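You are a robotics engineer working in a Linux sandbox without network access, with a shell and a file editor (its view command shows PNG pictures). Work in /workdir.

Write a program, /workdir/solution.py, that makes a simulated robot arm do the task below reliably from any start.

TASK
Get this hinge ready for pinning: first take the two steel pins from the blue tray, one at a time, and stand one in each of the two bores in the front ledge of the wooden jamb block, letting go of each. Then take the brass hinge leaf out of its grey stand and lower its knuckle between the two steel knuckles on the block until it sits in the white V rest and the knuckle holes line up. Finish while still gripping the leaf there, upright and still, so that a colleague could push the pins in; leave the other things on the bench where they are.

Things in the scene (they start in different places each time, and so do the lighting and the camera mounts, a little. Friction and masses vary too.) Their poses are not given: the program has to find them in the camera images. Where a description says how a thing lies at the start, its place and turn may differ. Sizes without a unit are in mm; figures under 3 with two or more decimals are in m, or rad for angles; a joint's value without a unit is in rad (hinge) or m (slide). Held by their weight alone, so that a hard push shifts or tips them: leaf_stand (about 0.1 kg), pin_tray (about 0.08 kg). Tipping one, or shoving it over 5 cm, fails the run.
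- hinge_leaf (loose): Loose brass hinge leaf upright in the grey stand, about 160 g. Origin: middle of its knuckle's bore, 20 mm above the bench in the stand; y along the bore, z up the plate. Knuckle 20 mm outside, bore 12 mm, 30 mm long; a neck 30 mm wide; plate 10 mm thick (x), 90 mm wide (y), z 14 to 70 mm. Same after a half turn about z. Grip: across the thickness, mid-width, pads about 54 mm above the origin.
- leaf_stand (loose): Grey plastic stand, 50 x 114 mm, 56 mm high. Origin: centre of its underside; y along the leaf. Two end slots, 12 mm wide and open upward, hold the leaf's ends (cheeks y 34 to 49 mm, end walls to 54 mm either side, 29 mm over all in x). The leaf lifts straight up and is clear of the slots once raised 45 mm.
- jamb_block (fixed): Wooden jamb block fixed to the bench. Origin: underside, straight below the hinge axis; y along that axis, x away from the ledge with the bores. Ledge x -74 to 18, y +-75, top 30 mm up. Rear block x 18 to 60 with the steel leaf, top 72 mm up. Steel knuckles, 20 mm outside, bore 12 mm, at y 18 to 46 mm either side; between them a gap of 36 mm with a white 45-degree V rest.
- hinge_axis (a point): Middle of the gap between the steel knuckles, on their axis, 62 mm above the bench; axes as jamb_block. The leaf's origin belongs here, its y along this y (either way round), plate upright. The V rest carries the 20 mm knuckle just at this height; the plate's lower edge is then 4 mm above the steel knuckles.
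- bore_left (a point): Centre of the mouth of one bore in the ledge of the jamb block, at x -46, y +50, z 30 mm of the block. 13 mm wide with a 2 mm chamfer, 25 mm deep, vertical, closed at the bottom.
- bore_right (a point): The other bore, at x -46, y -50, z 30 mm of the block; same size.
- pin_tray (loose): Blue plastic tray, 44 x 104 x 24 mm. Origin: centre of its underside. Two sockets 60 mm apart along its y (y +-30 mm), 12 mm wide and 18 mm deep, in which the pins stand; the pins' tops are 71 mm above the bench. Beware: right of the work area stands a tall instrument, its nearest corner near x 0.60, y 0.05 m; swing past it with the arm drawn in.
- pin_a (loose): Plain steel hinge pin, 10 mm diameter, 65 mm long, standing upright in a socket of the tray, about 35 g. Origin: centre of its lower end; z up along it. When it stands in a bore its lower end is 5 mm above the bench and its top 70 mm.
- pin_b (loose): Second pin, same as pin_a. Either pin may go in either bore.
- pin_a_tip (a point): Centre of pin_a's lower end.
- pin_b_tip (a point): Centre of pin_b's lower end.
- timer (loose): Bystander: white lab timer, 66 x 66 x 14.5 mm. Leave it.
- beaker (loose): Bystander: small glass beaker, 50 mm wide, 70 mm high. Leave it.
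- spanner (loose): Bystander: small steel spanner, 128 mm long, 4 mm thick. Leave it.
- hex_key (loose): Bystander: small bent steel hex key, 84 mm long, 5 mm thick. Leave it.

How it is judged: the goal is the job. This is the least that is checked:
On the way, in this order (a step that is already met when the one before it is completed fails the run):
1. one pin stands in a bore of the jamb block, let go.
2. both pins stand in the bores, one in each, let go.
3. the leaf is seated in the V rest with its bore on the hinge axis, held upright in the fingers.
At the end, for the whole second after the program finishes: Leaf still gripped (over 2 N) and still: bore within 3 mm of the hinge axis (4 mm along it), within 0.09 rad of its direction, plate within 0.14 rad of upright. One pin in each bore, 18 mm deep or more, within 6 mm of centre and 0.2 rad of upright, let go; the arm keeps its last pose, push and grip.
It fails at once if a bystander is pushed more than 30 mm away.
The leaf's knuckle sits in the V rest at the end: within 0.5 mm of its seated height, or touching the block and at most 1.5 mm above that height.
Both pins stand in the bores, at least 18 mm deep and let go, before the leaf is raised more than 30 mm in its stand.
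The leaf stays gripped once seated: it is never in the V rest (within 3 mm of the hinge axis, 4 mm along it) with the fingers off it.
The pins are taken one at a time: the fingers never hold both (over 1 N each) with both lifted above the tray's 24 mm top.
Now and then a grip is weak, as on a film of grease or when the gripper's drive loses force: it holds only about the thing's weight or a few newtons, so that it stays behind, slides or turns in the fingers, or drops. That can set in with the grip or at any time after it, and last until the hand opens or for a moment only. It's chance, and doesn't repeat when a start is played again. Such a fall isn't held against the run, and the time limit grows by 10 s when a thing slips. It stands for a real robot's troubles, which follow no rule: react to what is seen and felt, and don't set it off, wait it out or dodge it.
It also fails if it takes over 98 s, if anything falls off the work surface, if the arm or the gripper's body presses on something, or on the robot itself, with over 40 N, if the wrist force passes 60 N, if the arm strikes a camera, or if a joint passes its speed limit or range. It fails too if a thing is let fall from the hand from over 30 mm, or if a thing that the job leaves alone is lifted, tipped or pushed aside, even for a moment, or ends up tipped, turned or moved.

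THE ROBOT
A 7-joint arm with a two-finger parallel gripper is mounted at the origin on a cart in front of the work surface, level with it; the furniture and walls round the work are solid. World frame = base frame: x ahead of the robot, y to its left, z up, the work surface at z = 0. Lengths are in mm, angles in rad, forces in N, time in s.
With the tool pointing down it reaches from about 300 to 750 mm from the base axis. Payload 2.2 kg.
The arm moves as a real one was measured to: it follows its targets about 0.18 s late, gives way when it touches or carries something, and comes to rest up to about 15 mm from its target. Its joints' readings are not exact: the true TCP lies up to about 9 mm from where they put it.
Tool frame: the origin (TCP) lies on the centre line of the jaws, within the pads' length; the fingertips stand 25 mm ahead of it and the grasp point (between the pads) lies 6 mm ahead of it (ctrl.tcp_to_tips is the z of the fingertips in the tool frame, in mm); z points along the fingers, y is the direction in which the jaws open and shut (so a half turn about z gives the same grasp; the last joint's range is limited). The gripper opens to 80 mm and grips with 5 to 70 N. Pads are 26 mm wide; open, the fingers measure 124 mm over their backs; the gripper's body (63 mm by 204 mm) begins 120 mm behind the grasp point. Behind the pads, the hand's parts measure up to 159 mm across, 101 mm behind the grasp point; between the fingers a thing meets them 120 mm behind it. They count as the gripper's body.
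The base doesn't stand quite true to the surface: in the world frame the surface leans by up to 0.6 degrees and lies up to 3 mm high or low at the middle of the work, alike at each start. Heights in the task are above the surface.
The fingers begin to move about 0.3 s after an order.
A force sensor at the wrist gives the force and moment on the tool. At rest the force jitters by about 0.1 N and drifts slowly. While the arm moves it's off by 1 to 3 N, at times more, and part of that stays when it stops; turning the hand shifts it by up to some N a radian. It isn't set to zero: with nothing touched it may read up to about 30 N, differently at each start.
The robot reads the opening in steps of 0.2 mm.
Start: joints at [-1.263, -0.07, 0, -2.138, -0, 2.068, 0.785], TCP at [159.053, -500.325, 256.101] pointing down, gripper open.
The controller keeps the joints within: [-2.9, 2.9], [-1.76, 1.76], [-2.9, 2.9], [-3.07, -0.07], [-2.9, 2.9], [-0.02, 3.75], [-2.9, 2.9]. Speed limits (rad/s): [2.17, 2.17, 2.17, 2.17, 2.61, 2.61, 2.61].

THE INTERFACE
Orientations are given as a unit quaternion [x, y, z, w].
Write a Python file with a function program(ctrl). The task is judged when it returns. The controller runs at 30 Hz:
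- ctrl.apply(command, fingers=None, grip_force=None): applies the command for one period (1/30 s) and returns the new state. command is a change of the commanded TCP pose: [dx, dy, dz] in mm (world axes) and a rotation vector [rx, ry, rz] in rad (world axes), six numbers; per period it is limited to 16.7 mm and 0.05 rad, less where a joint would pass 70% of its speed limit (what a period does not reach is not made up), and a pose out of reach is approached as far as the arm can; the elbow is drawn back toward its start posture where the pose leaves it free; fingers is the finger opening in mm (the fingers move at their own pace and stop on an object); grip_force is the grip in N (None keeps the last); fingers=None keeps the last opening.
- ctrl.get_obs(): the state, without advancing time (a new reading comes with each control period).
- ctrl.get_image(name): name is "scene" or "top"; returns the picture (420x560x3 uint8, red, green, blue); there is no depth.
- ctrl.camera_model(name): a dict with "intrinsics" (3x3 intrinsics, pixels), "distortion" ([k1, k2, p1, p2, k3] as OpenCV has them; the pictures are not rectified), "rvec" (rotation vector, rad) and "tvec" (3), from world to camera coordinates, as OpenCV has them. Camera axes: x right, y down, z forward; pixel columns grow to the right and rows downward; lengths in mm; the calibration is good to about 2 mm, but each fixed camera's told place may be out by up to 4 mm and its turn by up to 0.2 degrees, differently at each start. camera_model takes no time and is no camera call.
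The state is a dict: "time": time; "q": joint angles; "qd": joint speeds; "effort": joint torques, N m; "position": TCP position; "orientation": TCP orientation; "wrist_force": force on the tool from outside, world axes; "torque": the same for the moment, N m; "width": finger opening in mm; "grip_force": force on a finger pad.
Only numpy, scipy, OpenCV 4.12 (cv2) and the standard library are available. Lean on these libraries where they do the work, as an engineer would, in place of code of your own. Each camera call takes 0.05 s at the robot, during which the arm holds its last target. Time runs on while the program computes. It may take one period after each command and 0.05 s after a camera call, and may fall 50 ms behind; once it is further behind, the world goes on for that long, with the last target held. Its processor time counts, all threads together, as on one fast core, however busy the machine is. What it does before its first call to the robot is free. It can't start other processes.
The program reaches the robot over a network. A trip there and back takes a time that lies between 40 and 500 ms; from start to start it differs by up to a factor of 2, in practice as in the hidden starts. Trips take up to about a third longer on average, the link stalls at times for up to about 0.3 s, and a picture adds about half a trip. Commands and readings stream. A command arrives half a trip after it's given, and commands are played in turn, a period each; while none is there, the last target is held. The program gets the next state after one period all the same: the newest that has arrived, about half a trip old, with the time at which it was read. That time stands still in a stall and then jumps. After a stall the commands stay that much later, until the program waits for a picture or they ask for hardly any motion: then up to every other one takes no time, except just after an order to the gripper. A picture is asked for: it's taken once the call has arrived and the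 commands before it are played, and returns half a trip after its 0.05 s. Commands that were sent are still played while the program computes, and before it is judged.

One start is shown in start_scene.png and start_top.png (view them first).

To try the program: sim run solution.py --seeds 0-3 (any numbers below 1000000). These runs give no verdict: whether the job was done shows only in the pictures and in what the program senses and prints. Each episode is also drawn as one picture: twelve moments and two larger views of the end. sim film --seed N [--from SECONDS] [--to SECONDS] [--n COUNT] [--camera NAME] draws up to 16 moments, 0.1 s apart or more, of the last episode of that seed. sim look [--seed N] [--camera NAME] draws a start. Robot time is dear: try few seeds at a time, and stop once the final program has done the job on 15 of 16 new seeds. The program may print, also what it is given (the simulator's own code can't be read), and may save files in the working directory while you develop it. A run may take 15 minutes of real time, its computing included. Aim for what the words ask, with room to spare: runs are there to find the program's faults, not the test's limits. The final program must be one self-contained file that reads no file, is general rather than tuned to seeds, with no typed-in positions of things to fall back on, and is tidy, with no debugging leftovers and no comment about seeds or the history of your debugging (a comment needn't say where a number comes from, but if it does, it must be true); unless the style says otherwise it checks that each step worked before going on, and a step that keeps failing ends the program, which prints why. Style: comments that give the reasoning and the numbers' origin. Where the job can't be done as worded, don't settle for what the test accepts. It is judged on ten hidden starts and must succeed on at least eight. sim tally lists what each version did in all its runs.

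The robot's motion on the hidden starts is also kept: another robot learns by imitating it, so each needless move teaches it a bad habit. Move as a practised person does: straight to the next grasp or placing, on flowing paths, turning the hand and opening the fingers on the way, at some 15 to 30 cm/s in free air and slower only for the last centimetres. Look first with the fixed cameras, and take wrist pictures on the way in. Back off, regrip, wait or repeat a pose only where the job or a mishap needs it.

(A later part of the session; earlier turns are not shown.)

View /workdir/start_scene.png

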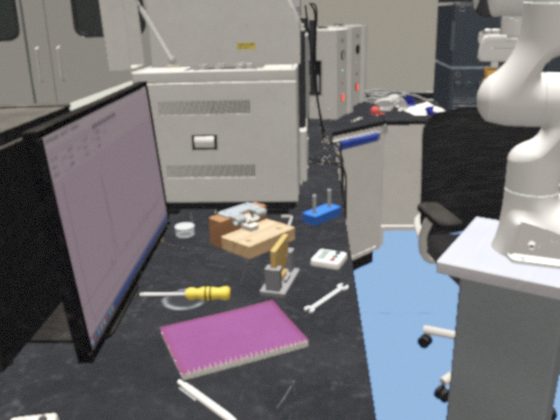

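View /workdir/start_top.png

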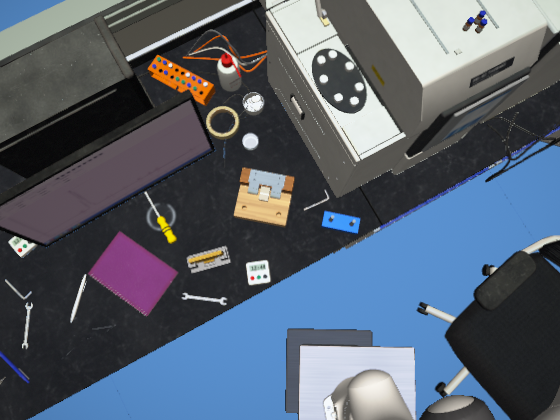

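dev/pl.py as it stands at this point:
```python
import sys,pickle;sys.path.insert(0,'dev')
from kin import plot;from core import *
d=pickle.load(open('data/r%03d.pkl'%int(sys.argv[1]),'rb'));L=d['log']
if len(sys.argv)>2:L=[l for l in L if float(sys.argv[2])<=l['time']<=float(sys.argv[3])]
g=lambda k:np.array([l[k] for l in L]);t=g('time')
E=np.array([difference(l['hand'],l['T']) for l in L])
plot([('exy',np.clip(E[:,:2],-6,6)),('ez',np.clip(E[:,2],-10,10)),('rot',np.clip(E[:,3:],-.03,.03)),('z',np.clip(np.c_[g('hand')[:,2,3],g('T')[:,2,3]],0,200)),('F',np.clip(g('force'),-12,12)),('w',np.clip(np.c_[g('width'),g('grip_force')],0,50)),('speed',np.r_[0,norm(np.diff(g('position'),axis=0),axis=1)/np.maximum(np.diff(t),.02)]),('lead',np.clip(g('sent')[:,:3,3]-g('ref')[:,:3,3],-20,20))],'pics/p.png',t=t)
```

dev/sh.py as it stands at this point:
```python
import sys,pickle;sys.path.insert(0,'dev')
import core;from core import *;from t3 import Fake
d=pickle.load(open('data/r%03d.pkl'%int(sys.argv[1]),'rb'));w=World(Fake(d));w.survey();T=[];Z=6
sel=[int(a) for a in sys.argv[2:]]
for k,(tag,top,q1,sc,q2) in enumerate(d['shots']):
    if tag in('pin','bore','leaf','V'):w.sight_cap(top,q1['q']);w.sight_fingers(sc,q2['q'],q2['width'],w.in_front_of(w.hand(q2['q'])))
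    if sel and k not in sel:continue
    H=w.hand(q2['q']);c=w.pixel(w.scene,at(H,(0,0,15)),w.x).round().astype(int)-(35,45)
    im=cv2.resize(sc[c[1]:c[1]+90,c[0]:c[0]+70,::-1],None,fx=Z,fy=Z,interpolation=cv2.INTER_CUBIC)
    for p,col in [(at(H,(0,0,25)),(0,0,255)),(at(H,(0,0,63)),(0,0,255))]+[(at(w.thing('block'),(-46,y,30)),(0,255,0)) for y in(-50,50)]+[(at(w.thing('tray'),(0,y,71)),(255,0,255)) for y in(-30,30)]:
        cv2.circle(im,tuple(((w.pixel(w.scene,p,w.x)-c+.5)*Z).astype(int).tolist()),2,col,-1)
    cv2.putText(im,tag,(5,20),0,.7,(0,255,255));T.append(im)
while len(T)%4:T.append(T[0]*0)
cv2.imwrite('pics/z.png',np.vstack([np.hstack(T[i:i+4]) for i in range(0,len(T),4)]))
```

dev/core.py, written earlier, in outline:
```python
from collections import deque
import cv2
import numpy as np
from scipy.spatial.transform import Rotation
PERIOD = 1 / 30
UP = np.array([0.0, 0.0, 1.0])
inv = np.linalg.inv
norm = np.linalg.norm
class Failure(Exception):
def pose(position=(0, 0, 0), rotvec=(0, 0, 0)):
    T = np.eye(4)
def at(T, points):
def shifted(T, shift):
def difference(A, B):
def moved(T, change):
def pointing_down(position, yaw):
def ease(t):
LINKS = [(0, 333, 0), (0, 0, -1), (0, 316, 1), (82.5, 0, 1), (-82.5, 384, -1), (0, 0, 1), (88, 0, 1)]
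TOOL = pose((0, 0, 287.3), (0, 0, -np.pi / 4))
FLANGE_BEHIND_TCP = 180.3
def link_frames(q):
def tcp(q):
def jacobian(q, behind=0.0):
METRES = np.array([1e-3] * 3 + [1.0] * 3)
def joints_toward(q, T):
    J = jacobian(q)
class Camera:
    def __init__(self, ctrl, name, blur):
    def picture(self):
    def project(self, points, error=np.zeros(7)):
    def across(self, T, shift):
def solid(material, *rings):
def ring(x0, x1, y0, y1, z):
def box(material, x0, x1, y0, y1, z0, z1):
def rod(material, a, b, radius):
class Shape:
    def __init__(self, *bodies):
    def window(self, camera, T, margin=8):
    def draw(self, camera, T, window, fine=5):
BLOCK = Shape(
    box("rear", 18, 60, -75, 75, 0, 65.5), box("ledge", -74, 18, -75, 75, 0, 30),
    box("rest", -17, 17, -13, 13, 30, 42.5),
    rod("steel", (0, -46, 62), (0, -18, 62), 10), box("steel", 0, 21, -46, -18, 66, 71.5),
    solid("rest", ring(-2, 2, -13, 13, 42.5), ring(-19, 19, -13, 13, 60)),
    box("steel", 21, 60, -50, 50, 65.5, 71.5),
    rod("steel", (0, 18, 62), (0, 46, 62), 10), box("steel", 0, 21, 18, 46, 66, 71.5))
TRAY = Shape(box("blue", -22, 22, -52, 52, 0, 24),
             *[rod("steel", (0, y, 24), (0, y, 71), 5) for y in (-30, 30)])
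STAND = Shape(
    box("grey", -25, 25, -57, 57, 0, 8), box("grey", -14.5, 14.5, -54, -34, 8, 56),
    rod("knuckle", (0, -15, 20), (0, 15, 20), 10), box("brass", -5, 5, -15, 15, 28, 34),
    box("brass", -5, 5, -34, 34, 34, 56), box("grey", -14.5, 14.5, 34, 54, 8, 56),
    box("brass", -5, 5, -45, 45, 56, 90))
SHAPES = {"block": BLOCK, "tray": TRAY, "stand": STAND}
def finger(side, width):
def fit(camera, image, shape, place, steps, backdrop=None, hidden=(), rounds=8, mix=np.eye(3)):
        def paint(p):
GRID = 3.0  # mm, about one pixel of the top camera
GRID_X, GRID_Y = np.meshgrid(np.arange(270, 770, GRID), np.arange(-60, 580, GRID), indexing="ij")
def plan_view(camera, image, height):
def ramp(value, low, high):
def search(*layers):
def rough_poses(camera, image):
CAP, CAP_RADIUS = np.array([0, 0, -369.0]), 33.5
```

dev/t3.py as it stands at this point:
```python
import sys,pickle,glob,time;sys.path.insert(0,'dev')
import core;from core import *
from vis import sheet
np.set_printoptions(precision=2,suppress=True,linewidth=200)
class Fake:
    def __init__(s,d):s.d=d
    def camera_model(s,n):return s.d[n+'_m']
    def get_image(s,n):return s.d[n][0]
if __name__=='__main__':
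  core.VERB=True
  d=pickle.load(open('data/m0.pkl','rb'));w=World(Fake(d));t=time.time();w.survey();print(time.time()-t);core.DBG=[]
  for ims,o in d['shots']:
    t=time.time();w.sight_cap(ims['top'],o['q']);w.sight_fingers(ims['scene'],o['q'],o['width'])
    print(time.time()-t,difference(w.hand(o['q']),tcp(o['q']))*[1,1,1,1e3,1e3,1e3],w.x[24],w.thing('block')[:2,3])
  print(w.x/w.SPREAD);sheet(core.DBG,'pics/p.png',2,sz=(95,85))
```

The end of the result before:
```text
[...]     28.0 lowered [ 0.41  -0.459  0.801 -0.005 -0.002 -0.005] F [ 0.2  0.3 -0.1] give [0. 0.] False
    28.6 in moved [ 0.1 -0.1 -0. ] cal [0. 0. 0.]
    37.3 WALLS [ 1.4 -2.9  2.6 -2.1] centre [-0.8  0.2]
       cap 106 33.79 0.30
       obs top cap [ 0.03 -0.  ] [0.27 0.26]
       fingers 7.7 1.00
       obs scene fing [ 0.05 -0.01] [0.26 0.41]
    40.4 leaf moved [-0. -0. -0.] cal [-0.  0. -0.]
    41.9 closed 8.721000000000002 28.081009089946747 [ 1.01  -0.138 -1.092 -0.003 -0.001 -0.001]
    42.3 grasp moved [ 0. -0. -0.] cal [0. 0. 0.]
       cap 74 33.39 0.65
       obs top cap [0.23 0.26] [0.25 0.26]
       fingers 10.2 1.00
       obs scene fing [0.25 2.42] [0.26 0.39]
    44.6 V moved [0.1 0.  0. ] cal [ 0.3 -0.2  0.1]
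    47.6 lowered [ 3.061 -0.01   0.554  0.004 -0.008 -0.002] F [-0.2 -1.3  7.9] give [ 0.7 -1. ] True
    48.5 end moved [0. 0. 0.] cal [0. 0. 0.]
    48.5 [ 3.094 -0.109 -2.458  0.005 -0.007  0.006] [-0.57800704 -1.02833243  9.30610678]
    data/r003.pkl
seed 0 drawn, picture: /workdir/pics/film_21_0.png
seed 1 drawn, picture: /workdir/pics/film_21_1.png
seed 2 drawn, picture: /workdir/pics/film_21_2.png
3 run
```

```bash
cd /workdir; python3 dev/pl.py 1 38 52; python3 dev/sh.py 1 3 7 8 9 10 11
```

View /workdir/pics/p.png

View /workdir/pics/z.png

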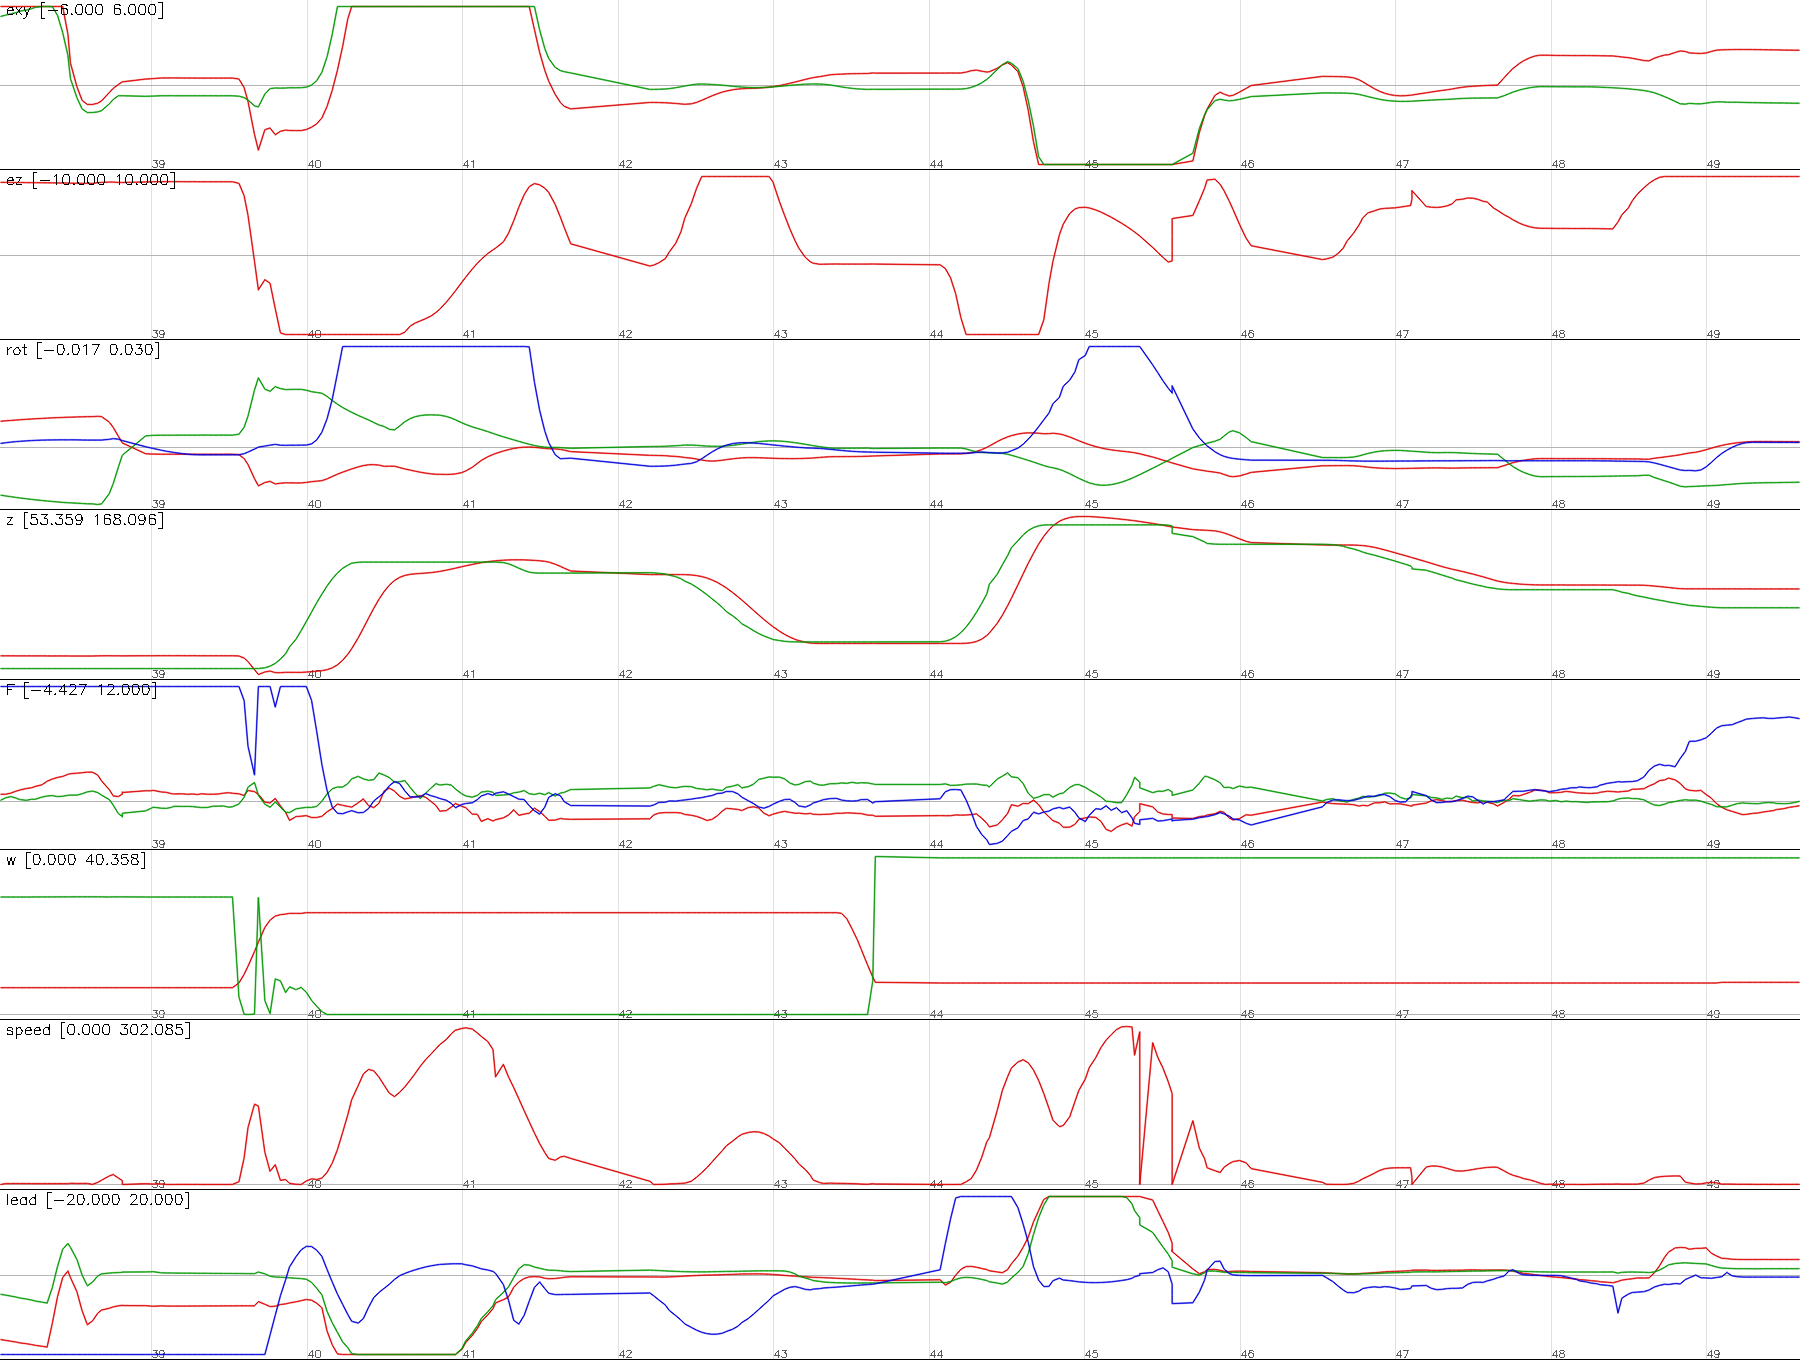

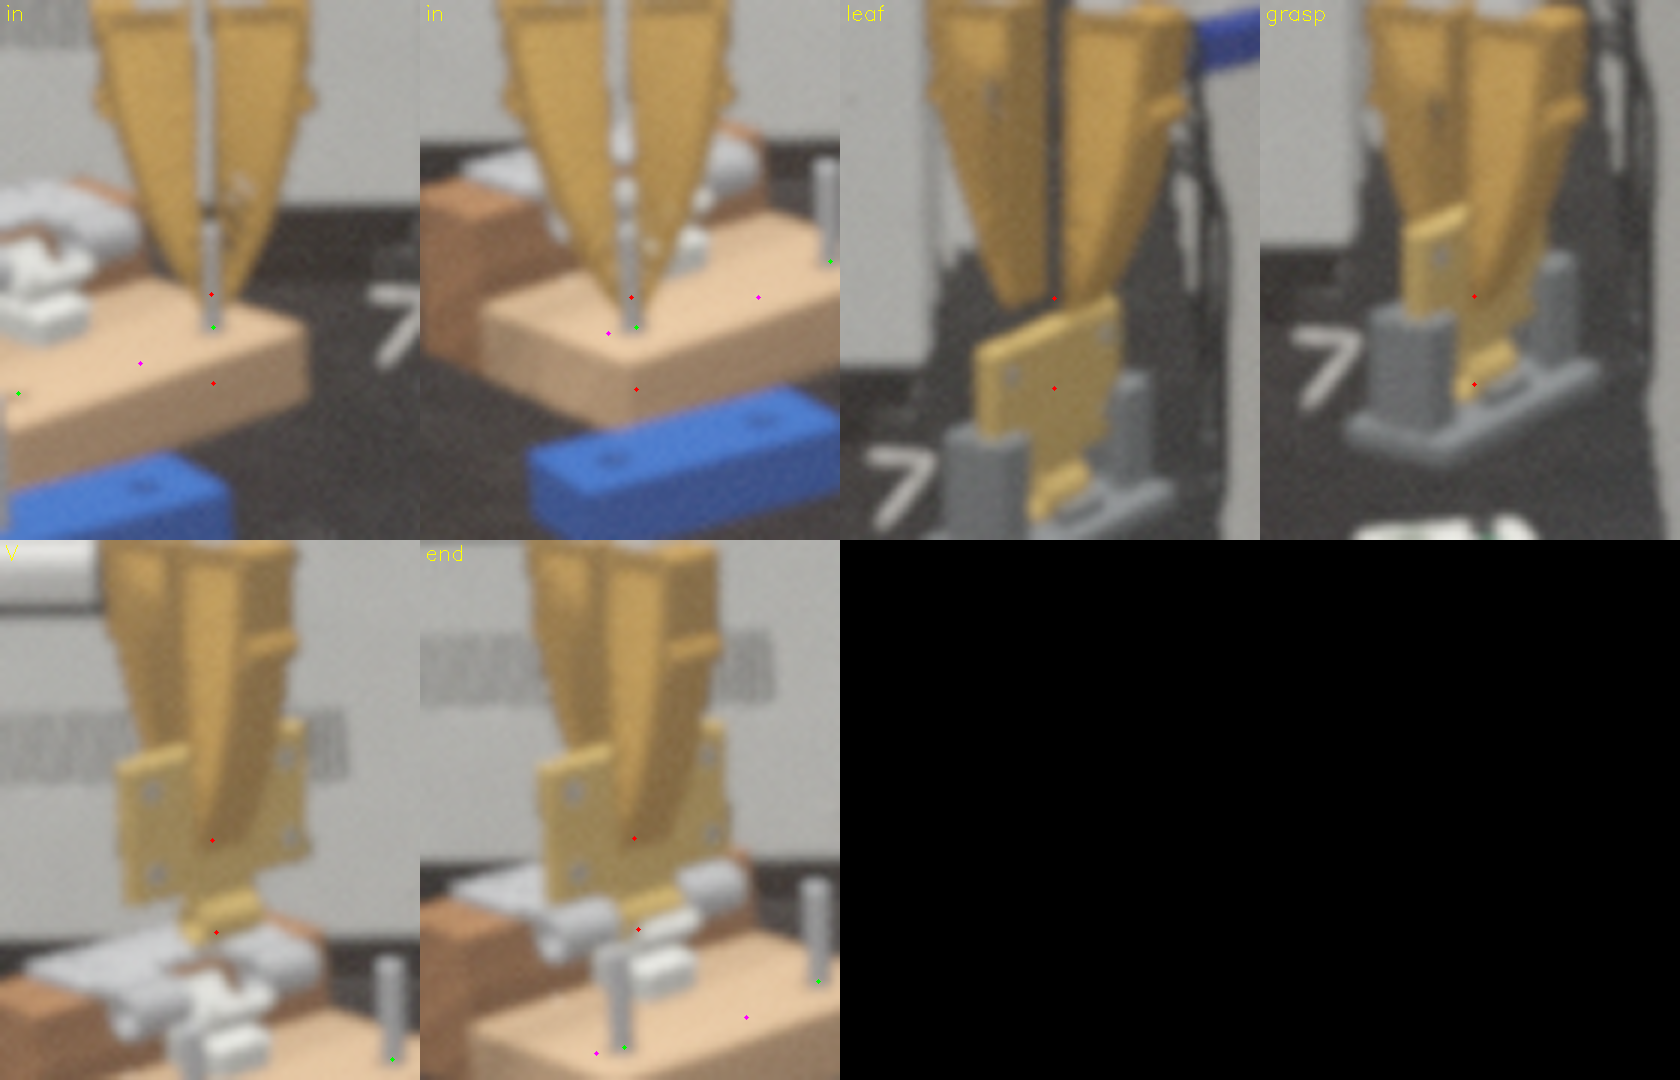

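```bash
cd /workdir; cat > dev/hy.py <<'E'
import sys,pickle,glob;sys.path.insert(0,'dev')
import core;from core import *;from t3 import Fake
np.set_printoptions(precision=2,suppress=True,linewidth=200)
def play(Q,b):
    s=np.zeros(7);S=[]
    for d in np.diff(Q,axis=0,prepend=Q[:1]): s=np.clip(s+d/b,-1,1);S.append(s)
    return np.array(S)
OUT=[]
for f in ['data/m0.pkl']+sorted(glob.glob('data/r*.pkl'))[1:]:
    d=pickle.load(open(f,'rb'))
    if 'm0' in f: L=[l[2] for l in d['log']];shots=[('m',i['top'],o,i['scene'],o) for i,o in d['shots']]
    else: L=d['log'];shots=d['shots']
    t=np.array([l['time'] for l in L]);Q=np.array([l['q'] for l in L])
    w=World(Fake(d));w.survey();x0,P0=w.x.copy(),w.P.copy();rows=[]
    ob=w.observe
    def observe(camera,seen,locate,noise,tag=''):
        pr=lambda x:w.pixel(camera,locate(x),x);e=pr(x0);st=w.SPREAD/100
        H=np.array([pr(x0+dd)-e for dd in np.diag(st)]).T/st
        i=np.searchsorted(t,cur['time']);QQ=np.vstack([Q[:i],cur['q']])
        rows.append(dict(tag=tg,kind=tag,r=camera.project(seen)[0]-e,H=H,S={b:play(QQ,b)[-1] for b in(.0005,.001,.002,.004)},o=cur))
        return ob(camera,seen,locate,noise,tag)
    w.observe=observe
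    for tg,top,q1,sc,q2 in shots:
        cur=q1;w.sight_cap(top,q1['q'])
        cur=q2
        if q2['width']<7.9 or q2['width']>9: w.sight_fingers(sc,q2['q'],q2['width'],w.in_front_of(w.hand(q2['q'])))
    OUT.append((P0,rows))
pickle.dump(OUT,open('data/hy.pkl','wb'))
E
cat > dev/hy2.py <<'E'
import pickle,numpy as np
np.set_printoptions(precision=2,suppress=True,linewidth=200)
OUT=pickle.load(open('data/hy.pkl','rb'))
def solve(feat,prior,show=False):
    A=np.diag(1/np.array(prior,float)**2);b=0;c=0;K=[]
    for P,rows in OUT:
        rows=[r for r in rows if r['tag']!='end' or show]
        H=np.vstack([r['H'] for r in rows]);y=np.concatenate([r['r'] for r in rows]);G=np.vstack([feat(r) for r in rows])
        N=np.concatenate([np.array([.15,.15] if r['kind']=='cap' else [.15,.35])*(30 if r['tag']=='end' else 1) for r in rows])**2
        W=np.linalg.inv(H@P@H.T+np.diag(N));A=A+G.T@W@G;b=b+G.T@W@y;c+=y@W@y;K.append((W,N,y,G,rows))
    x=np.linalg.solve(A,b)
    if show:
        for W,N,y,G,rows in K:
            e=(N*(W@(y-G@x))).reshape(-1,2);print(' | '.join('%s %s %5.2f %5.2f'%(r['tag'],r['kind'][0],*v) for r,v in zip(rows,e)));print()
    return round(c-b@x),sum(len(k[1]) for k in K),x,np.sqrt(np.diag(np.linalg.inv(A)))
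J=lambda r:r['H'][:,17:24]
print(solve(lambda r:np.zeros((2,1)),[1]))
for b in(.0005,.001,.002,.004):
    print(b,solve(lambda r:J(r)*r['S'][b]*1e-3,[2]*7),solve(lambda r:J(r)@r['S'][b][:,None]*1e-3,[2]))
print('flex',solve(lambda r:J(r)*r['o']['effort']*1e-3,[.3]*4+[1]*3))
print('both',solve(lambda r:np.c_[J(r)*r['S'][.001]*1e-3,J(r)*r['o']['effort']*1e-3],[2]*7+[.3]*4+[1]*3,True))
E
python3 dev/hy.py; python3 dev/hy2.py
```

```text
(217, 164, array([0.]), array([1.]))
0.0005 (212, 164, array([-0.01,  0.01, -0.1 , -0.21, -0.05,  0.55,  0.  ]), array([0.12, 0.24, 0.15, 0.15, 0.46, 0.49, 2.  ])) (216, 164, array([-0.07]), array([0.08]))
0.001 (213, 164, array([-0.01,  0.04, -0.11, -0.2 ,  0.01,  0.41,  0.  ]), array([0.11, 0.24, 0.14, 0.16, 0.48, 0.44, 2.  ])) (216, 164, array([-0.06]), array([0.07]))
0.002 (212, 164, array([-0.03,  0.07, -0.11, -0.26,  0.04,  0.29,  0.  ]), array([0.11, 0.33, 0.13, 0.15, 0.49, 0.41, 2.  ])) (215, 164, array([-0.09]), array([0.07]))
0.004 (212, 164, array([-0.07,  0.12, -0.13, -0.23,  0.12,  0.29,  0.  ]), array([0.11, 0.42, 0.13, 0.15, 0.5 , 0.4 , 2.  ])) (215, 164, array([-0.1]), array([0.07]))
flex (196, 164, array([ 0.07, -0.01, -0.  , -0.26,  0.66, -1.58,  0.  ]), array([0.15, 0.03, 0.12, 0.09, 0.65, 0.64, 1.  ]))
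m c -0.05  0.07 | m f -0.29 -0.56 | m c  0.07 -0.04 | m f -0.33 -0.07 | m c -0.02  0.07 | m f -0.33 -0.22 | m c -0.09  0.09 | m f  0.44 -0.94 | m c  0.07  0.05 | m f -0.11  0.25 | m c  0.08 -0.02 | m f -0.13  0.08 | m c -0.03 -0.12 | m f  0.13  0.17 | m c -0.02 -0.02 | m f  0.16  0.29 | m c  0.02 -0.02 | m f  0.16  0.24 | m c -0.04 -0.07 | m f  0.18  0.24 | m c -0.03 -0.02 | m f  0.18  0.16

pin c  0.03  0.09 | pin f -0.15 -0.08 | grasp c  0.03 -0.10 | grasp f -0.04  0.12 | bore c -0.03  0.06 | bore f -0.13  0.08 | in c  0.02  0.05 | in f -0.20  0.59 | pin c -0.04 -0.01 | pin f  0.22 -0.28 | grasp c -0.01 -0.11 | grasp f  0.08  0.03 | bore c -0.00 -0.03 | bore f  0.08 -0.21 | in c -0.01 -0.06 | in f  0.05  0.05 | leaf c -0.10  0.08 | leaf f  0.15 -0.46 | grasp c  0.11 -0.11 | V c -0.03  0.08 | end c  0.10  0.38

pin c -0.11  0.10 | pin f -0.25  0.28 | grasp c -0.09 -0.18 | grasp f -0.00  0.86 | bore c  0.06  0.04 | bore f -0.19 -0.66 | in c -0.02 -0.05 | in f -0.27  0.20 | pin c -0.01  0.04 | pin f  0.07 -0.38 | grasp c  0.10 -0.11 | grasp f  0.10 -0.15 | bore c -0.10 -0.02 | bore f  0.20 -0.11 | in c -0.13 -0.16 | in f  0.19 -0.05 | leaf c  0.18 -0.06 | leaf f  0.21 -0.05 | grasp c -0.06  0.00 | V c  0.12  0.32 | end c  0.04  0.19

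pin c  0.04  0.01 | pin f -0.06 -0.56 | grasp c -0.07 -0.01 | grasp f -0.09 -0.05 | bore c  0.10  0.01 | bore f -0.20 -0.27 | in c -0.03 -0.07 | in f -0.07  1.70 | pin c -0.02 -0.09 | pin f  0.19  0.01 | grasp c  0.03 -0.11 | grasp f  0.03  0.01 | bore c -0.25  0.15 | bore f  0.06 -0.43 | in c -0.04 -0.01 | in f  0.07  0.11 | leaf c  0.11  0.03 | leaf f  0.10 -0.45 | grasp c -0.06 -0.09 | V c  0.15  0.13 | end c -0.01  0.13

both (191, 170, array([ 0.  ,  0.05, -0.11,  0.08, -0.08,  1.06,  0.  ,  0.01, -0.  ,  0.  , -0.23,  0.73, -2.25,  0.  ]), array([0.13, 0.26, 0.16, 0.17, 0.49, 0.49, 2.  , 0.19, 0.04, 0.14, 0.1 , 0.67, 0.71, 1.  ]))
```

```bash
cd /workdir; cat > dev/avg.py <<'E'
import sys,pickle,glob;sys.path.insert(0,'dev')
import core;from core import *;from t3 import Fake
np.set_printoptions(precision=2,suppress=True,linewidth=200)
A=[[],[],[],[]];X=[]
for f in sorted(glob.glob('data/s*.pkl')):
    d=pickle.load(open(f,'rb'));w=World(Fake(d));w.survey();X.append(w.x/1)
    gx,gy=np.mgrid[90:-90:-.25,90:-90:-.25]
    for a,(n,z) in zip(A,[('block',30),('tray',24),('tray',71),('stand',90)]):
        uv=w.top.project(at(w.seen[n],np.dstack([gx,gy,gx*0+z]))).reshape(*gx.shape,2).astype('f4');a.append(cv2.remap(w.plan,uv,None,cv2.INTER_CUBIC))
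    c=[]
    for im in A[2][-1:]:
        for y in(-30,30):
            m=np.clip(im[...,0].astype(float)-np.percentile(im[...,0][np.hypot(gx,gy-y)<10],85),0,None)*(np.hypot(gx,gy-y)<10);c+=[(m*gx).sum()/m.sum(),(m*gy).sum()/m.sum()-y]
    print(f,np.array(c),w.x[14:17]*[1,1e3,1e3])
X=np.array(X);print(X.mean(0)/w.SPREAD)
I=[np.ascontiguousarray(np.mean(a,0).astype('u1')[...,::-1]) for a in A];px=lambda x,y:(int((90-y)*4),int((90-x)*4));G=(0,255,0)
for y in(-50,50):cv2.circle(I[0],px(-46,y),34,G);cv2.circle(I[0],px(-46,y),26,G)
cv2.rectangle(I[0],px(-74,-75),px(18,75),G);cv2.rectangle(I[1],px(-22,-52),px(22,52),G);cv2.rectangle(I[3],px(-5,-45),px(5,45),G)
for y in(-30,30):cv2.circle(I[2],px(0,y),20,G)
cv2.imwrite('pics/z.png',np.vstack([np.hstack(I[:2]),np.hstack(I[2:])]))
E
python3 dev/avg.py
```

View /workdir/pics/z.png

```text
data/s000.pkl [0.19 0.22 0.07 0.21] [-0.37 -0.49  2.26]
data/s001.pkl [ 0.11 -0.12  0.06  0.23] [-1.03 -1.18  1.23]
data/s002.pkl [ 0.29  0.18  0.36 -0.04] [0.05 0.24 3.61]
data/s003.pkl [0.66 0.2  0.94 0.17] [ 0.34 -2.53  1.53]
data/s004.pkl [ 0.24  0.28 -0.28 -0.07] [ 0.77 -2.08  3.07]
data/s005.pkl [ 0.36 -0.33  0.25  0.11] [0.58 0.95 2.43]
data/s006.pkl [0.49 0.11 0.34 0.22] [0.76 0.75 4.92]
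data/s007.pkl [0.52 0.04 0.45 0.57] [ 0.94 -0.86  0.61]
data/s008.pkl [-0.41 -0.03 -0.53  0.2 ] [0.05 2.06 2.16]
data/s009.pkl [ 0.42 -0.31  0.14 -0.3 ] [-0.37 -2.05  1.02]
data/s010.pkl [ 0.53 -0.08  0.77 -0.07] [ 0.28 -1.26  1.55]
data/s011.pkl [ 0.04 -0.19  0.29 -0.08] [ 0.46 -2.91  3.25]
data/s012.pkl [ 0.17  0.36  0.59 -0.2 ] [0.25 0.93 3.69]
data/s013.pkl [ 0.39 -0.06 -0.17  0.05] [ 0.48 -0.17  2.76]
data/s014.pkl [ 0.26 -0.41  0.23  0.04] [0.45 0.09 0.79]
data/s015.pkl [-0.15  0.05 -0.21 -0.27] [-0.03 -0.74  3.92]
[ 0.11 -0.2  -0.06  0.13  0.07 -0.13  0.07 -0.06 -0.07  0.07  0.05 -0.04  0.06 -0.07  0.11 -0.1   0.4   0.    0.    0.    0.    0.    0.    0.    0.   -0.01 -0.01 -0.02 -0.01 -0.02 -0.01]
```

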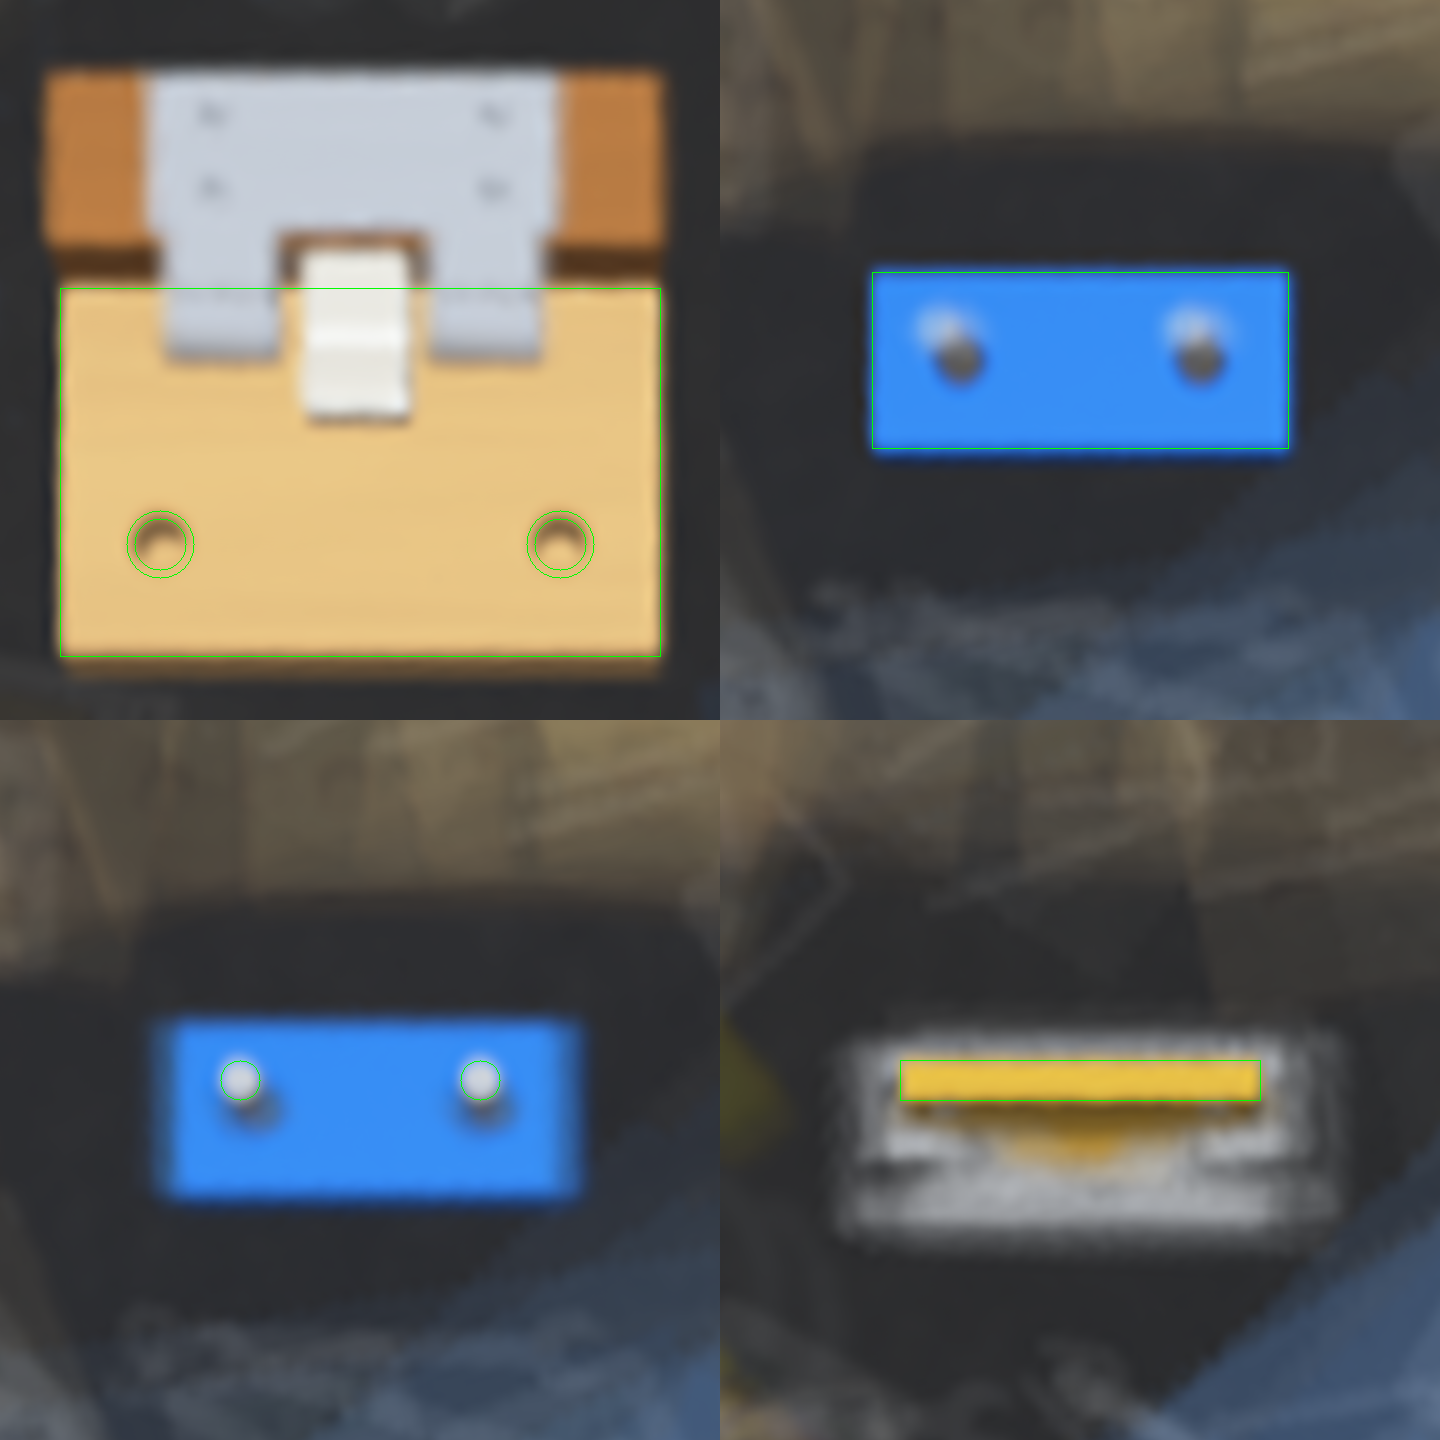

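```bash
cd /workdir; cat > dev/df.py <<'E'
import sys,pickle,glob;sys.path.insert(0,'dev')
import core;from core import *;from t3 import Fake
np.set_printoptions(precision=2,suppress=True,linewidth=200)
for f in sorted(glob.glob('data/r*.pkl'))[1:]:
    d=pickle.load(open(f,'rb'));w=World(Fake(d));w.survey();S=d['shots']
    for k,(tg,top,q1,sc,q2) in enumerate(S[:8]):
        w.sight_cap(top,q1['q']);w.sight_fingers(sc,q2['q'],q2['width'],w.in_front_of(w.hand(q2['q'])))
    for i,y in((0,-1),(4,1)):
        qg,qi=S[i+1][4]['q'],S[i+3][4]['q']
        def err(x):
            tip=at(inv(w.hand(qg,x)),at(w.thing('tray',x),(0,30*y,6)))*[1,0,1]
            return at(inv(w.hand(qi,x)),at(w.thing('block',x),(-46,50*y,6)))-tip
        st=w.SPREAD/100;H=np.array([err(w.x+dd)-err(w.x) for dd in np.diag(st)]).T/st
        print(f,'err',err(w.x),'sd',np.sqrt(np.diag(H@w.P@H.T)),'sens',H[0,17:24]/1000,qg,qi,at(inv(w.hand(qg)),at(w.thing('tray'),(0,30*y,6))))
    print('joints',w.x[17:24]*1000,np.sqrt(np.diag(w.P))[17:24]*1000,w.x[14:17]*[1,1e3,1e3],w.x[24])
E
python3 dev/df.py; python3 dev/pl.py 1 5.5 15
```

View /workdir/pics/p.png

```text
data/r001.pkl err [ 2.61 -0.05 -0.08] sd [0.72 0.63 0.67] sens [ 0.03 -0.03  0.03  0.11  0.01  0.11  0.  ] [ 0.43  0.44  0.2  -1.97 -0.12  2.41 -0.77] [ 0.34  0.42  0.02 -2.   -0.01  2.43 -1.09] [-0.29 -0.07 62.4 ]
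data/r001.pkl err [-0.37 -1.57 -1.57] sd [0.69 0.6  0.52] sens [ 0.01 -0.04  0.01  0.08  0.    0.07 -0.  ] [ 0.62  0.57  0.05 -1.75 -0.03  2.33 -0.78] [ 0.5   0.58 -0.01 -1.74  0.    2.33 -0.97] [-0.52 -0.65 63.09]
joints [-1.58 -1.4   1.91 -5.42  0.76 -9.86  0.  ] [2.47 2.1  2.77 2.55 3.51 2.93 4.  ] [-2.44 -0.75  2.38] -1.1668628306291275
data/r002.pkl err [2.76 0.43 0.36] sd [0.75 0.62 0.86] sens [-0.01 -0.04 -0.01  0.14 -0.01  0.13  0.  ] [ 0.46  0.4   0.2  -2.04 -0.12  2.43 -0.71] [ 0.33  0.51  0.02 -1.85 -0.01  2.36 -1.1 ] [ 0.22 -0.12 63.15]
data/r002.pkl err [ 1.15 -0.67 -1.58] sd [0.71 0.58 0.65] sens [-0.02 -0.05 -0.01  0.11 -0.01  0.09 -0.  ] [ 0.67  0.5   0.06 -1.86 -0.04  2.37 -0.7 ] [ 0.51  0.57 -0.02 -1.75  0.01  2.33 -0.96] [ 0.52 -0.26 63.15]
joints [ 1.39 -0.62  0.58 -5.24  1.75 -9.01  0.  ] [2.5  2.14 2.75 2.53 3.39 2.95 4.  ] [-1.72 -0.18  3.73] -0.01904359361243496
data/r003.pkl err [-0.52 -0.96 -1.82] sd [0.76 0.63 0.77] sens [ 0.04 -0.03  0.04  0.14  0.02  0.12 -0.  ] [ 0.42  0.32  0.21 -2.17 -0.11  2.49 -0.72] [ 0.31  0.29  0.02 -2.22 -0.01  2.52 -1.08] [ 0.21 -0.17 61.14]
data/r003.pkl err [ 1.13 -0.13  0.7 ] sd [0.71 0.61 0.63] sens [ 0.01 -0.04  0.01  0.11  0.    0.09  0.  ] [ 0.63  0.42  0.07 -2.   -0.05  2.43 -0.7 ] [ 0.5   0.41 -0.03 -2.01  0.    2.43 -0.94] [ 0.17 -0.62 62.28]
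joints [-0.29  1.78  2.12 -2.67  1.65 -8.86  0.  ] [2.69 2.26 2.89 2.65 3.5  2.9  4.  ] [-1.74 -1.92  0.91] -1.3939695320355419
```

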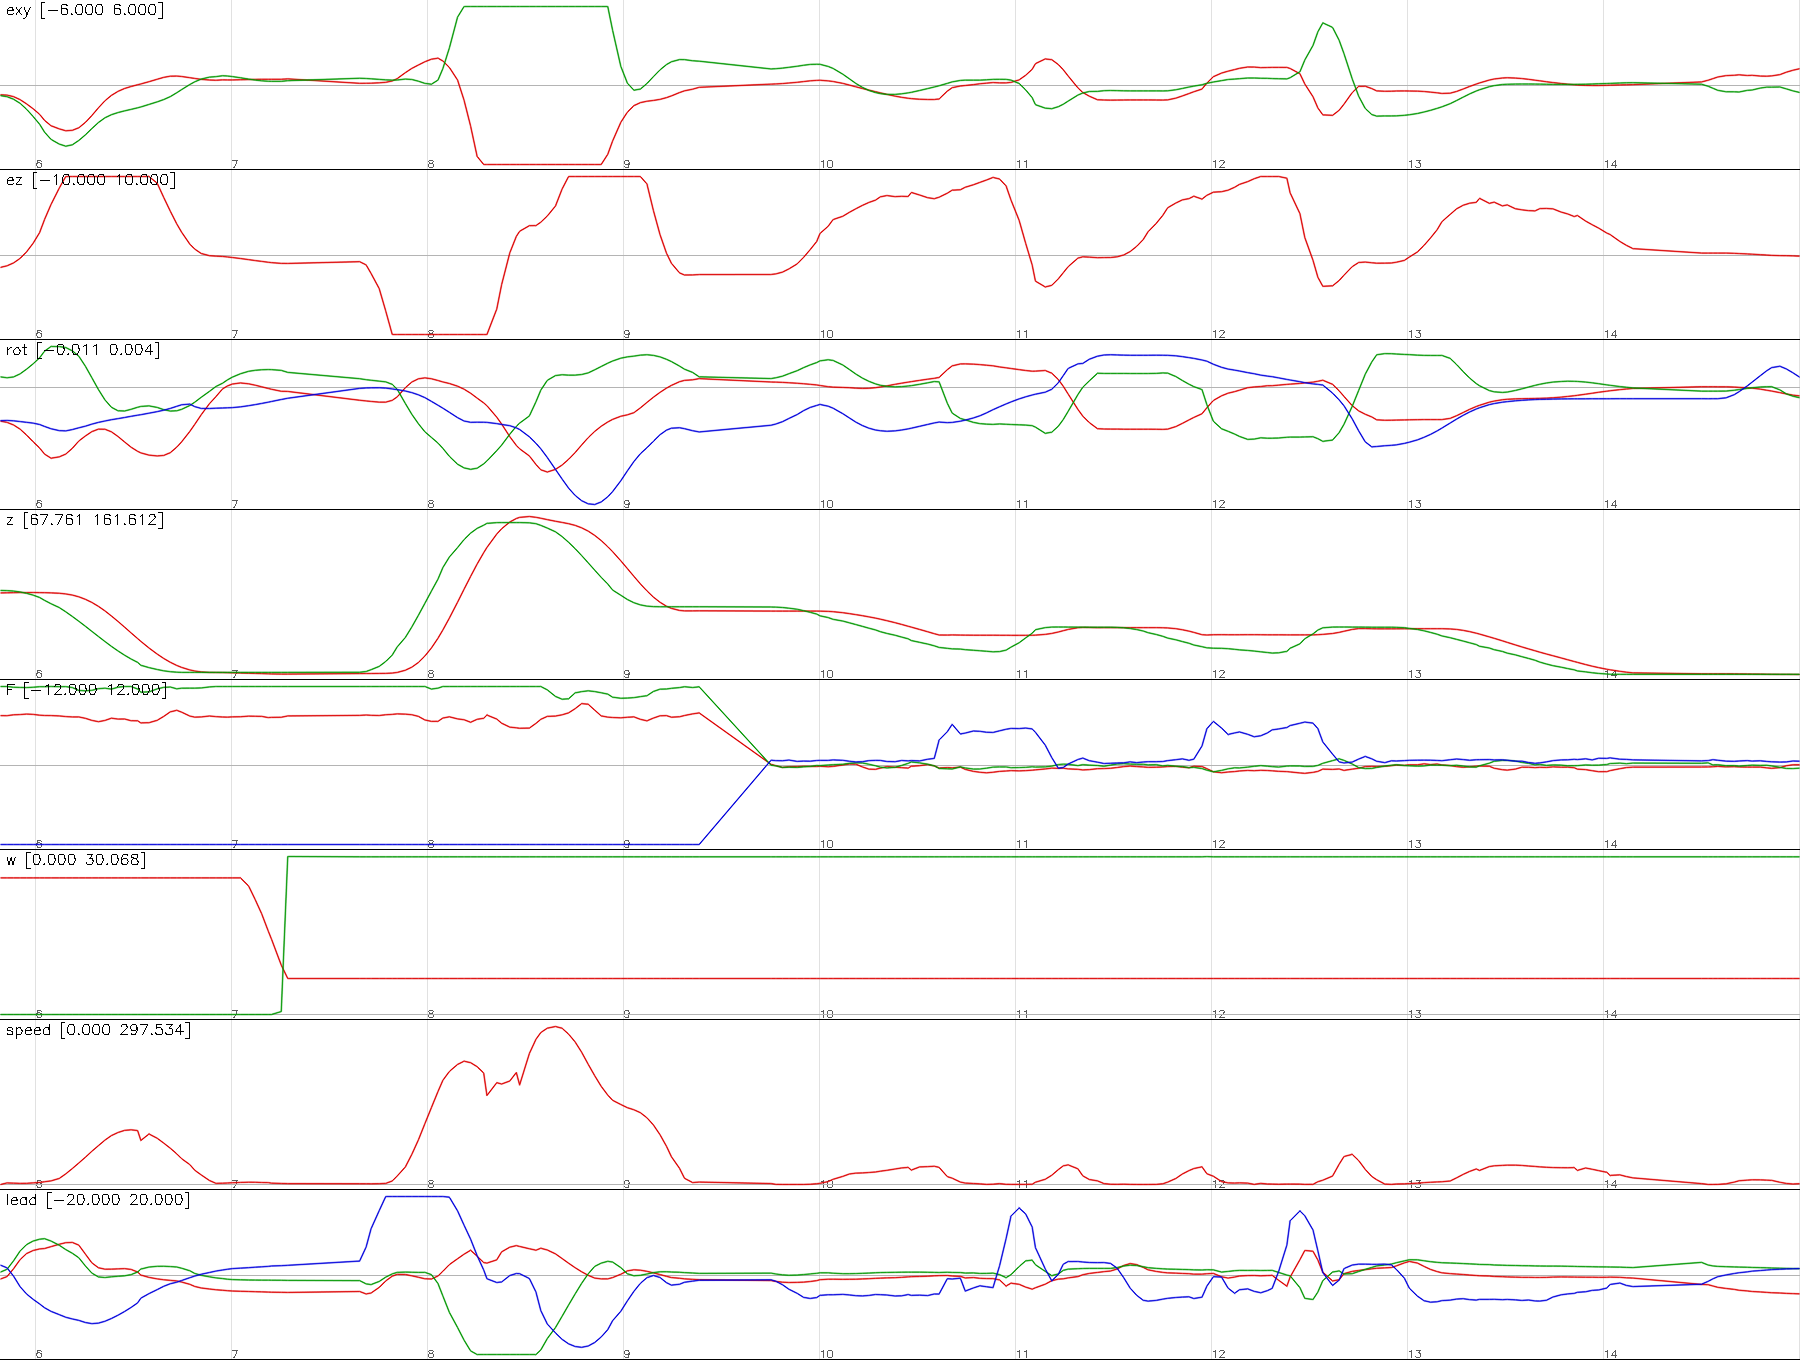

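```bash
cd /workdir; cat > dev/tr.py <<'E'
import sys,pickle,glob;sys.path.insert(0,'dev')
import core;from core import *;from t3 import Fake
np.set_printoptions(precision=2,suppress=True,linewidth=220)
E0=Shape(box("blue", -22, 22, -52, 52, 0, 24))
for f in sorted(glob.glob('data/r*.pkl'))[int(sys.argv[1]):]:
    d=pickle.load(open(f,'rb'));w=World(Fake(d));w.survey();S=d['shots'];L=d['log']
    T0=w.seen['tray'];v=w.scene.centre-T0[:3,3];H=pointing_down((0,0,0),np.arctan2(v[1],v[0]))
    for tg,top,q1,sc,q2 in [('0',w.plan,0,0,0)]+S:
        T,m,_=fit(w.top,top,E0,lambda x:T0@pose((x[0],x[1],0),UP*x[2]),[2,2,.03])
        if m<25:print(f,tg,round(m),[(at(T,(0,y,0))-at(T0,(0,y,0)))@H[:3,:2] for y in(-30,30)])
    g=np.array([l['grip_force'] for l in L])
    for i in np.flatnonzero((g[1:]>15)&(g[:-1]<=15))[:3]:
        print(np.array([[l['width'],l['grip_force'],*((l['wrist_force']-L[i-8]['wrist_force'])@H[:3,:3])] for l in L[i-4:i+5]]).T)
E
python3 dev/tr.py 1
```

```text
data/r001.pkl 0 24 [array([-0.02,  0.22]), array([-0.1 ,  0.26])]
data/r001.pkl bore 19 [array([-0.02,  0.15]), array([-0.06,  0.17])]
data/r001.pkl in 19 [array([-0.1,  0.1]), array([-0.12,  0.11])]
data/r001.pkl grasp 23 [array([-5.57,  4.58]), array([-14.47,   8.43])]
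data/r001.pkl leaf 8 [array([-0.21,  0.19]), array([-0.57,  0.38])]
data/r001.pkl grasp 8 [array([-0.2 ,  0.17]), array([-0.57,  0.36])]
data/r001.pkl V 8 [array([-0.16,  0.13]), array([-0.56,  0.34])]
data/r001.pkl end 8 [array([-0.16,  0.15]), array([-0.55,  0.36])]
[[21.89 19.15 15.9  14.36  9.4   6.84  6.84  6.84  6.84]
 [ 0.    0.    0.    0.    0.56 30.07 30.   30.   30.  ]
 [ 0.01  0.03  0.28  0.1   0.01 -0.16 -0.33 -0.16 -0.11]
 [-0.08 -0.06 -0.1   0.09 -0.03  0.34  0.09  0.03  0.18]
 [ 0.02  0.05 -0.08  0.23  0.42  0.14  0.45  0.44  0.55]]
[[25.99 25.99 14.36 11.97  7.87  6.84  6.84  6.84  6.84]
 [ 0.    0.    0.    0.    6.8  30.   30.   30.   30.  ]
 [ 0.    0.   -0.23 -0.03  0.22  0.38  0.35  0.25  0.63]
 [ 0.    0.   -0.1  -0.09 -0.22  0.2  -0.32 -0.02 -0.42]
 [ 0.    0.    0.07 -0.05 -0.15 -0.4  -1.76 -2.03 -1.83]]
[[  6.84   8.04  10.26  12.31  16.07  18.47  22.23  24.11  25.14]
 [ 30.     4.46   0.05   0.     0.09  29.87   3.52   0.24   9.05]
 [ -0.06   0.53   1.61   1.42   1.87  -0.97   0.78   1.31  -0.58]
 [ -0.21   0.61   0.79   3.     1.24  -2.36  -0.68   0.49  -0.27]
 [  0.01   7.18  14.02  14.22  16.11 -28.31   7.54  13.88   1.73]]
data/r002.pkl 0 22 [array([0.11, 0.28]), array([0.06, 0.33])]
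data/r002.pkl bore 16 [array([0.02, 0.31]), array([0.08, 0.24])]
data/r002.pkl in 16 [array([0.01, 0.32]), array([0.09, 0.25])]
data/r002.pkl leaf 9 [array([-0.09,  0.26]), array([-0.27,  0.45])]
data/r002.pkl grasp 9 [array([-0.09,  0.24]), array([-0.27,  0.44])]
data/r002.pkl V 8 [array([-0.08,  0.22]), array([-0.26,  0.41])]
data/r002.pkl end 8 [array([-0.09,  0.22]), array([-0.27,  0.41])]
[[21.2  19.84 15.9  12.65 10.26  7.18  6.84  6.84  6.84]
 [ 0.    0.    0.    0.    0.   20.97 30.   30.   30.  ]
 [-0.34 -0.37 -0.21  0.08 -0.01 -0.12  0.03  0.08 -0.21]
 [ 0.09  0.17 -0.08  0.11 -0.15 -0.08 -0.13 -0.78 -0.5 ]
 [-0.12  0.15 -0.24 -0.07 -0.22 -0.32  0.54  0.15  0.63]]
[[20.52 17.61 13.51 11.97  7.87  6.84  6.84  6.84  6.84]
 [ 0.    0.    0.    0.    6.68 30.   30.   30.   30.  ]
 [ 0.38  0.21  0.15  0.28  0.35  0.32 -0.07  0.14  0.04]
 [ 0.27  0.26  0.42  0.2   0.25  0.26  0.12 -0.04  0.3 ]
 [-0.4  -0.6  -0.38 -0.03 -0.35 -0.22 -1.69 -1.4  -1.59]]
[[  7.7    9.75  10.26  13.    17.61  20.69  23.77  24.97  25.48]
 [  9.8    0.68   0.22   0.     0.1   32.74   0.97   0.61   7.84]
 [  1.14   2.33   1.32   2.63   3.27   1.11   2.11   1.63   1.23]
 [ -0.56  -0.56  -0.96  -0.97  -0.4  -11.21   0.38  -1.2    0.23]
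 [  4.88  13.06  14.26  17.18  15.78 -31.22  10.17  13.     3.96]]
data/r003.pkl 0 22 [array([-0.11,  0.27]), array([-0.07,  0.22])]
data/r003.pkl bore 17 [array([-0.31,  0.33]), array([-0.09,  0.12])]
data/r003.pkl in 17 [array([-0.32,  0.34]), array([-0.11,  0.15])]
data/r003.pkl pin 21 [array([0.43, 4.7 ]), array([-5.26,  9.47])]
data/r003.pkl grasp 24 [array([2.19, 3.33]), array([-1.9 ,  6.88])]
data/r003.pkl leaf 10 [array([-0.34,  0.62]), array([-0.35,  0.62])]
data/r003.pkl grasp 10 [array([-0.35,  0.61]), array([-0.36,  0.61])]
data/r003.pkl V 10 [array([-0.24,  0.48]), array([-0.22,  0.47])]
data/r003.pkl end 10 [array([-0.22,  0.47]), array([-0.22,  0.48])]
[[21.2  19.15 15.22 11.12  8.72  6.84  6.84  6.84  6.84]
 [ 0.    0.    0.    0.    3.21 30.   30.   30.   30.  ]
 [ 0.18  0.54  0.22  0.24  0.14  0.42  0.77  0.87  0.59]
 [ 0.21  0.28 -0.19 -0.03 -0.06 -0.03 -0.32 -0.32 -0.47]
 [ 0.49  0.55  0.44  0.18  0.1  -0.15  0.5   0.81  0.71]]
[[  6.84   8.21  10.43  12.31  15.39  18.47  20.86  24.11  24.97]
 [ 30.     4.52   0.12   0.     0.01  24.26  20.99   1.33   5.89]
 [  0.06   0.87   0.     0.     0.12  -1.39   5.59   0.48  -0.99]
 [  0.04  -0.17   0.13   0.4   -0.36  -2.44  -0.26  -0.09  -0.01]
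 [  0.06   6.7   14.58  14.9   15.66 -21.16 -13.54  11.1    5.3 ]]
[[20.52 17.61 14.36 11.12  8.72  6.84  6.84  6.84  6.84]
 [ 0.    0.    0.    0.02  3.05 30.   30.   30.   30.  ]
 [-0.15 -0.32 -0.06 -0.22 -0.1  -0.03 -0.03 -0.14 -0.2 ]
 [-0.33 -0.17 -0.05 -0.24 -0.23 -0.5  -0.33 -0.18 -0.26]
 [-0.1  -0.22  0.03  0.13 -0.02 -0.07 -1.07 -0.93 -1.  ]]
```

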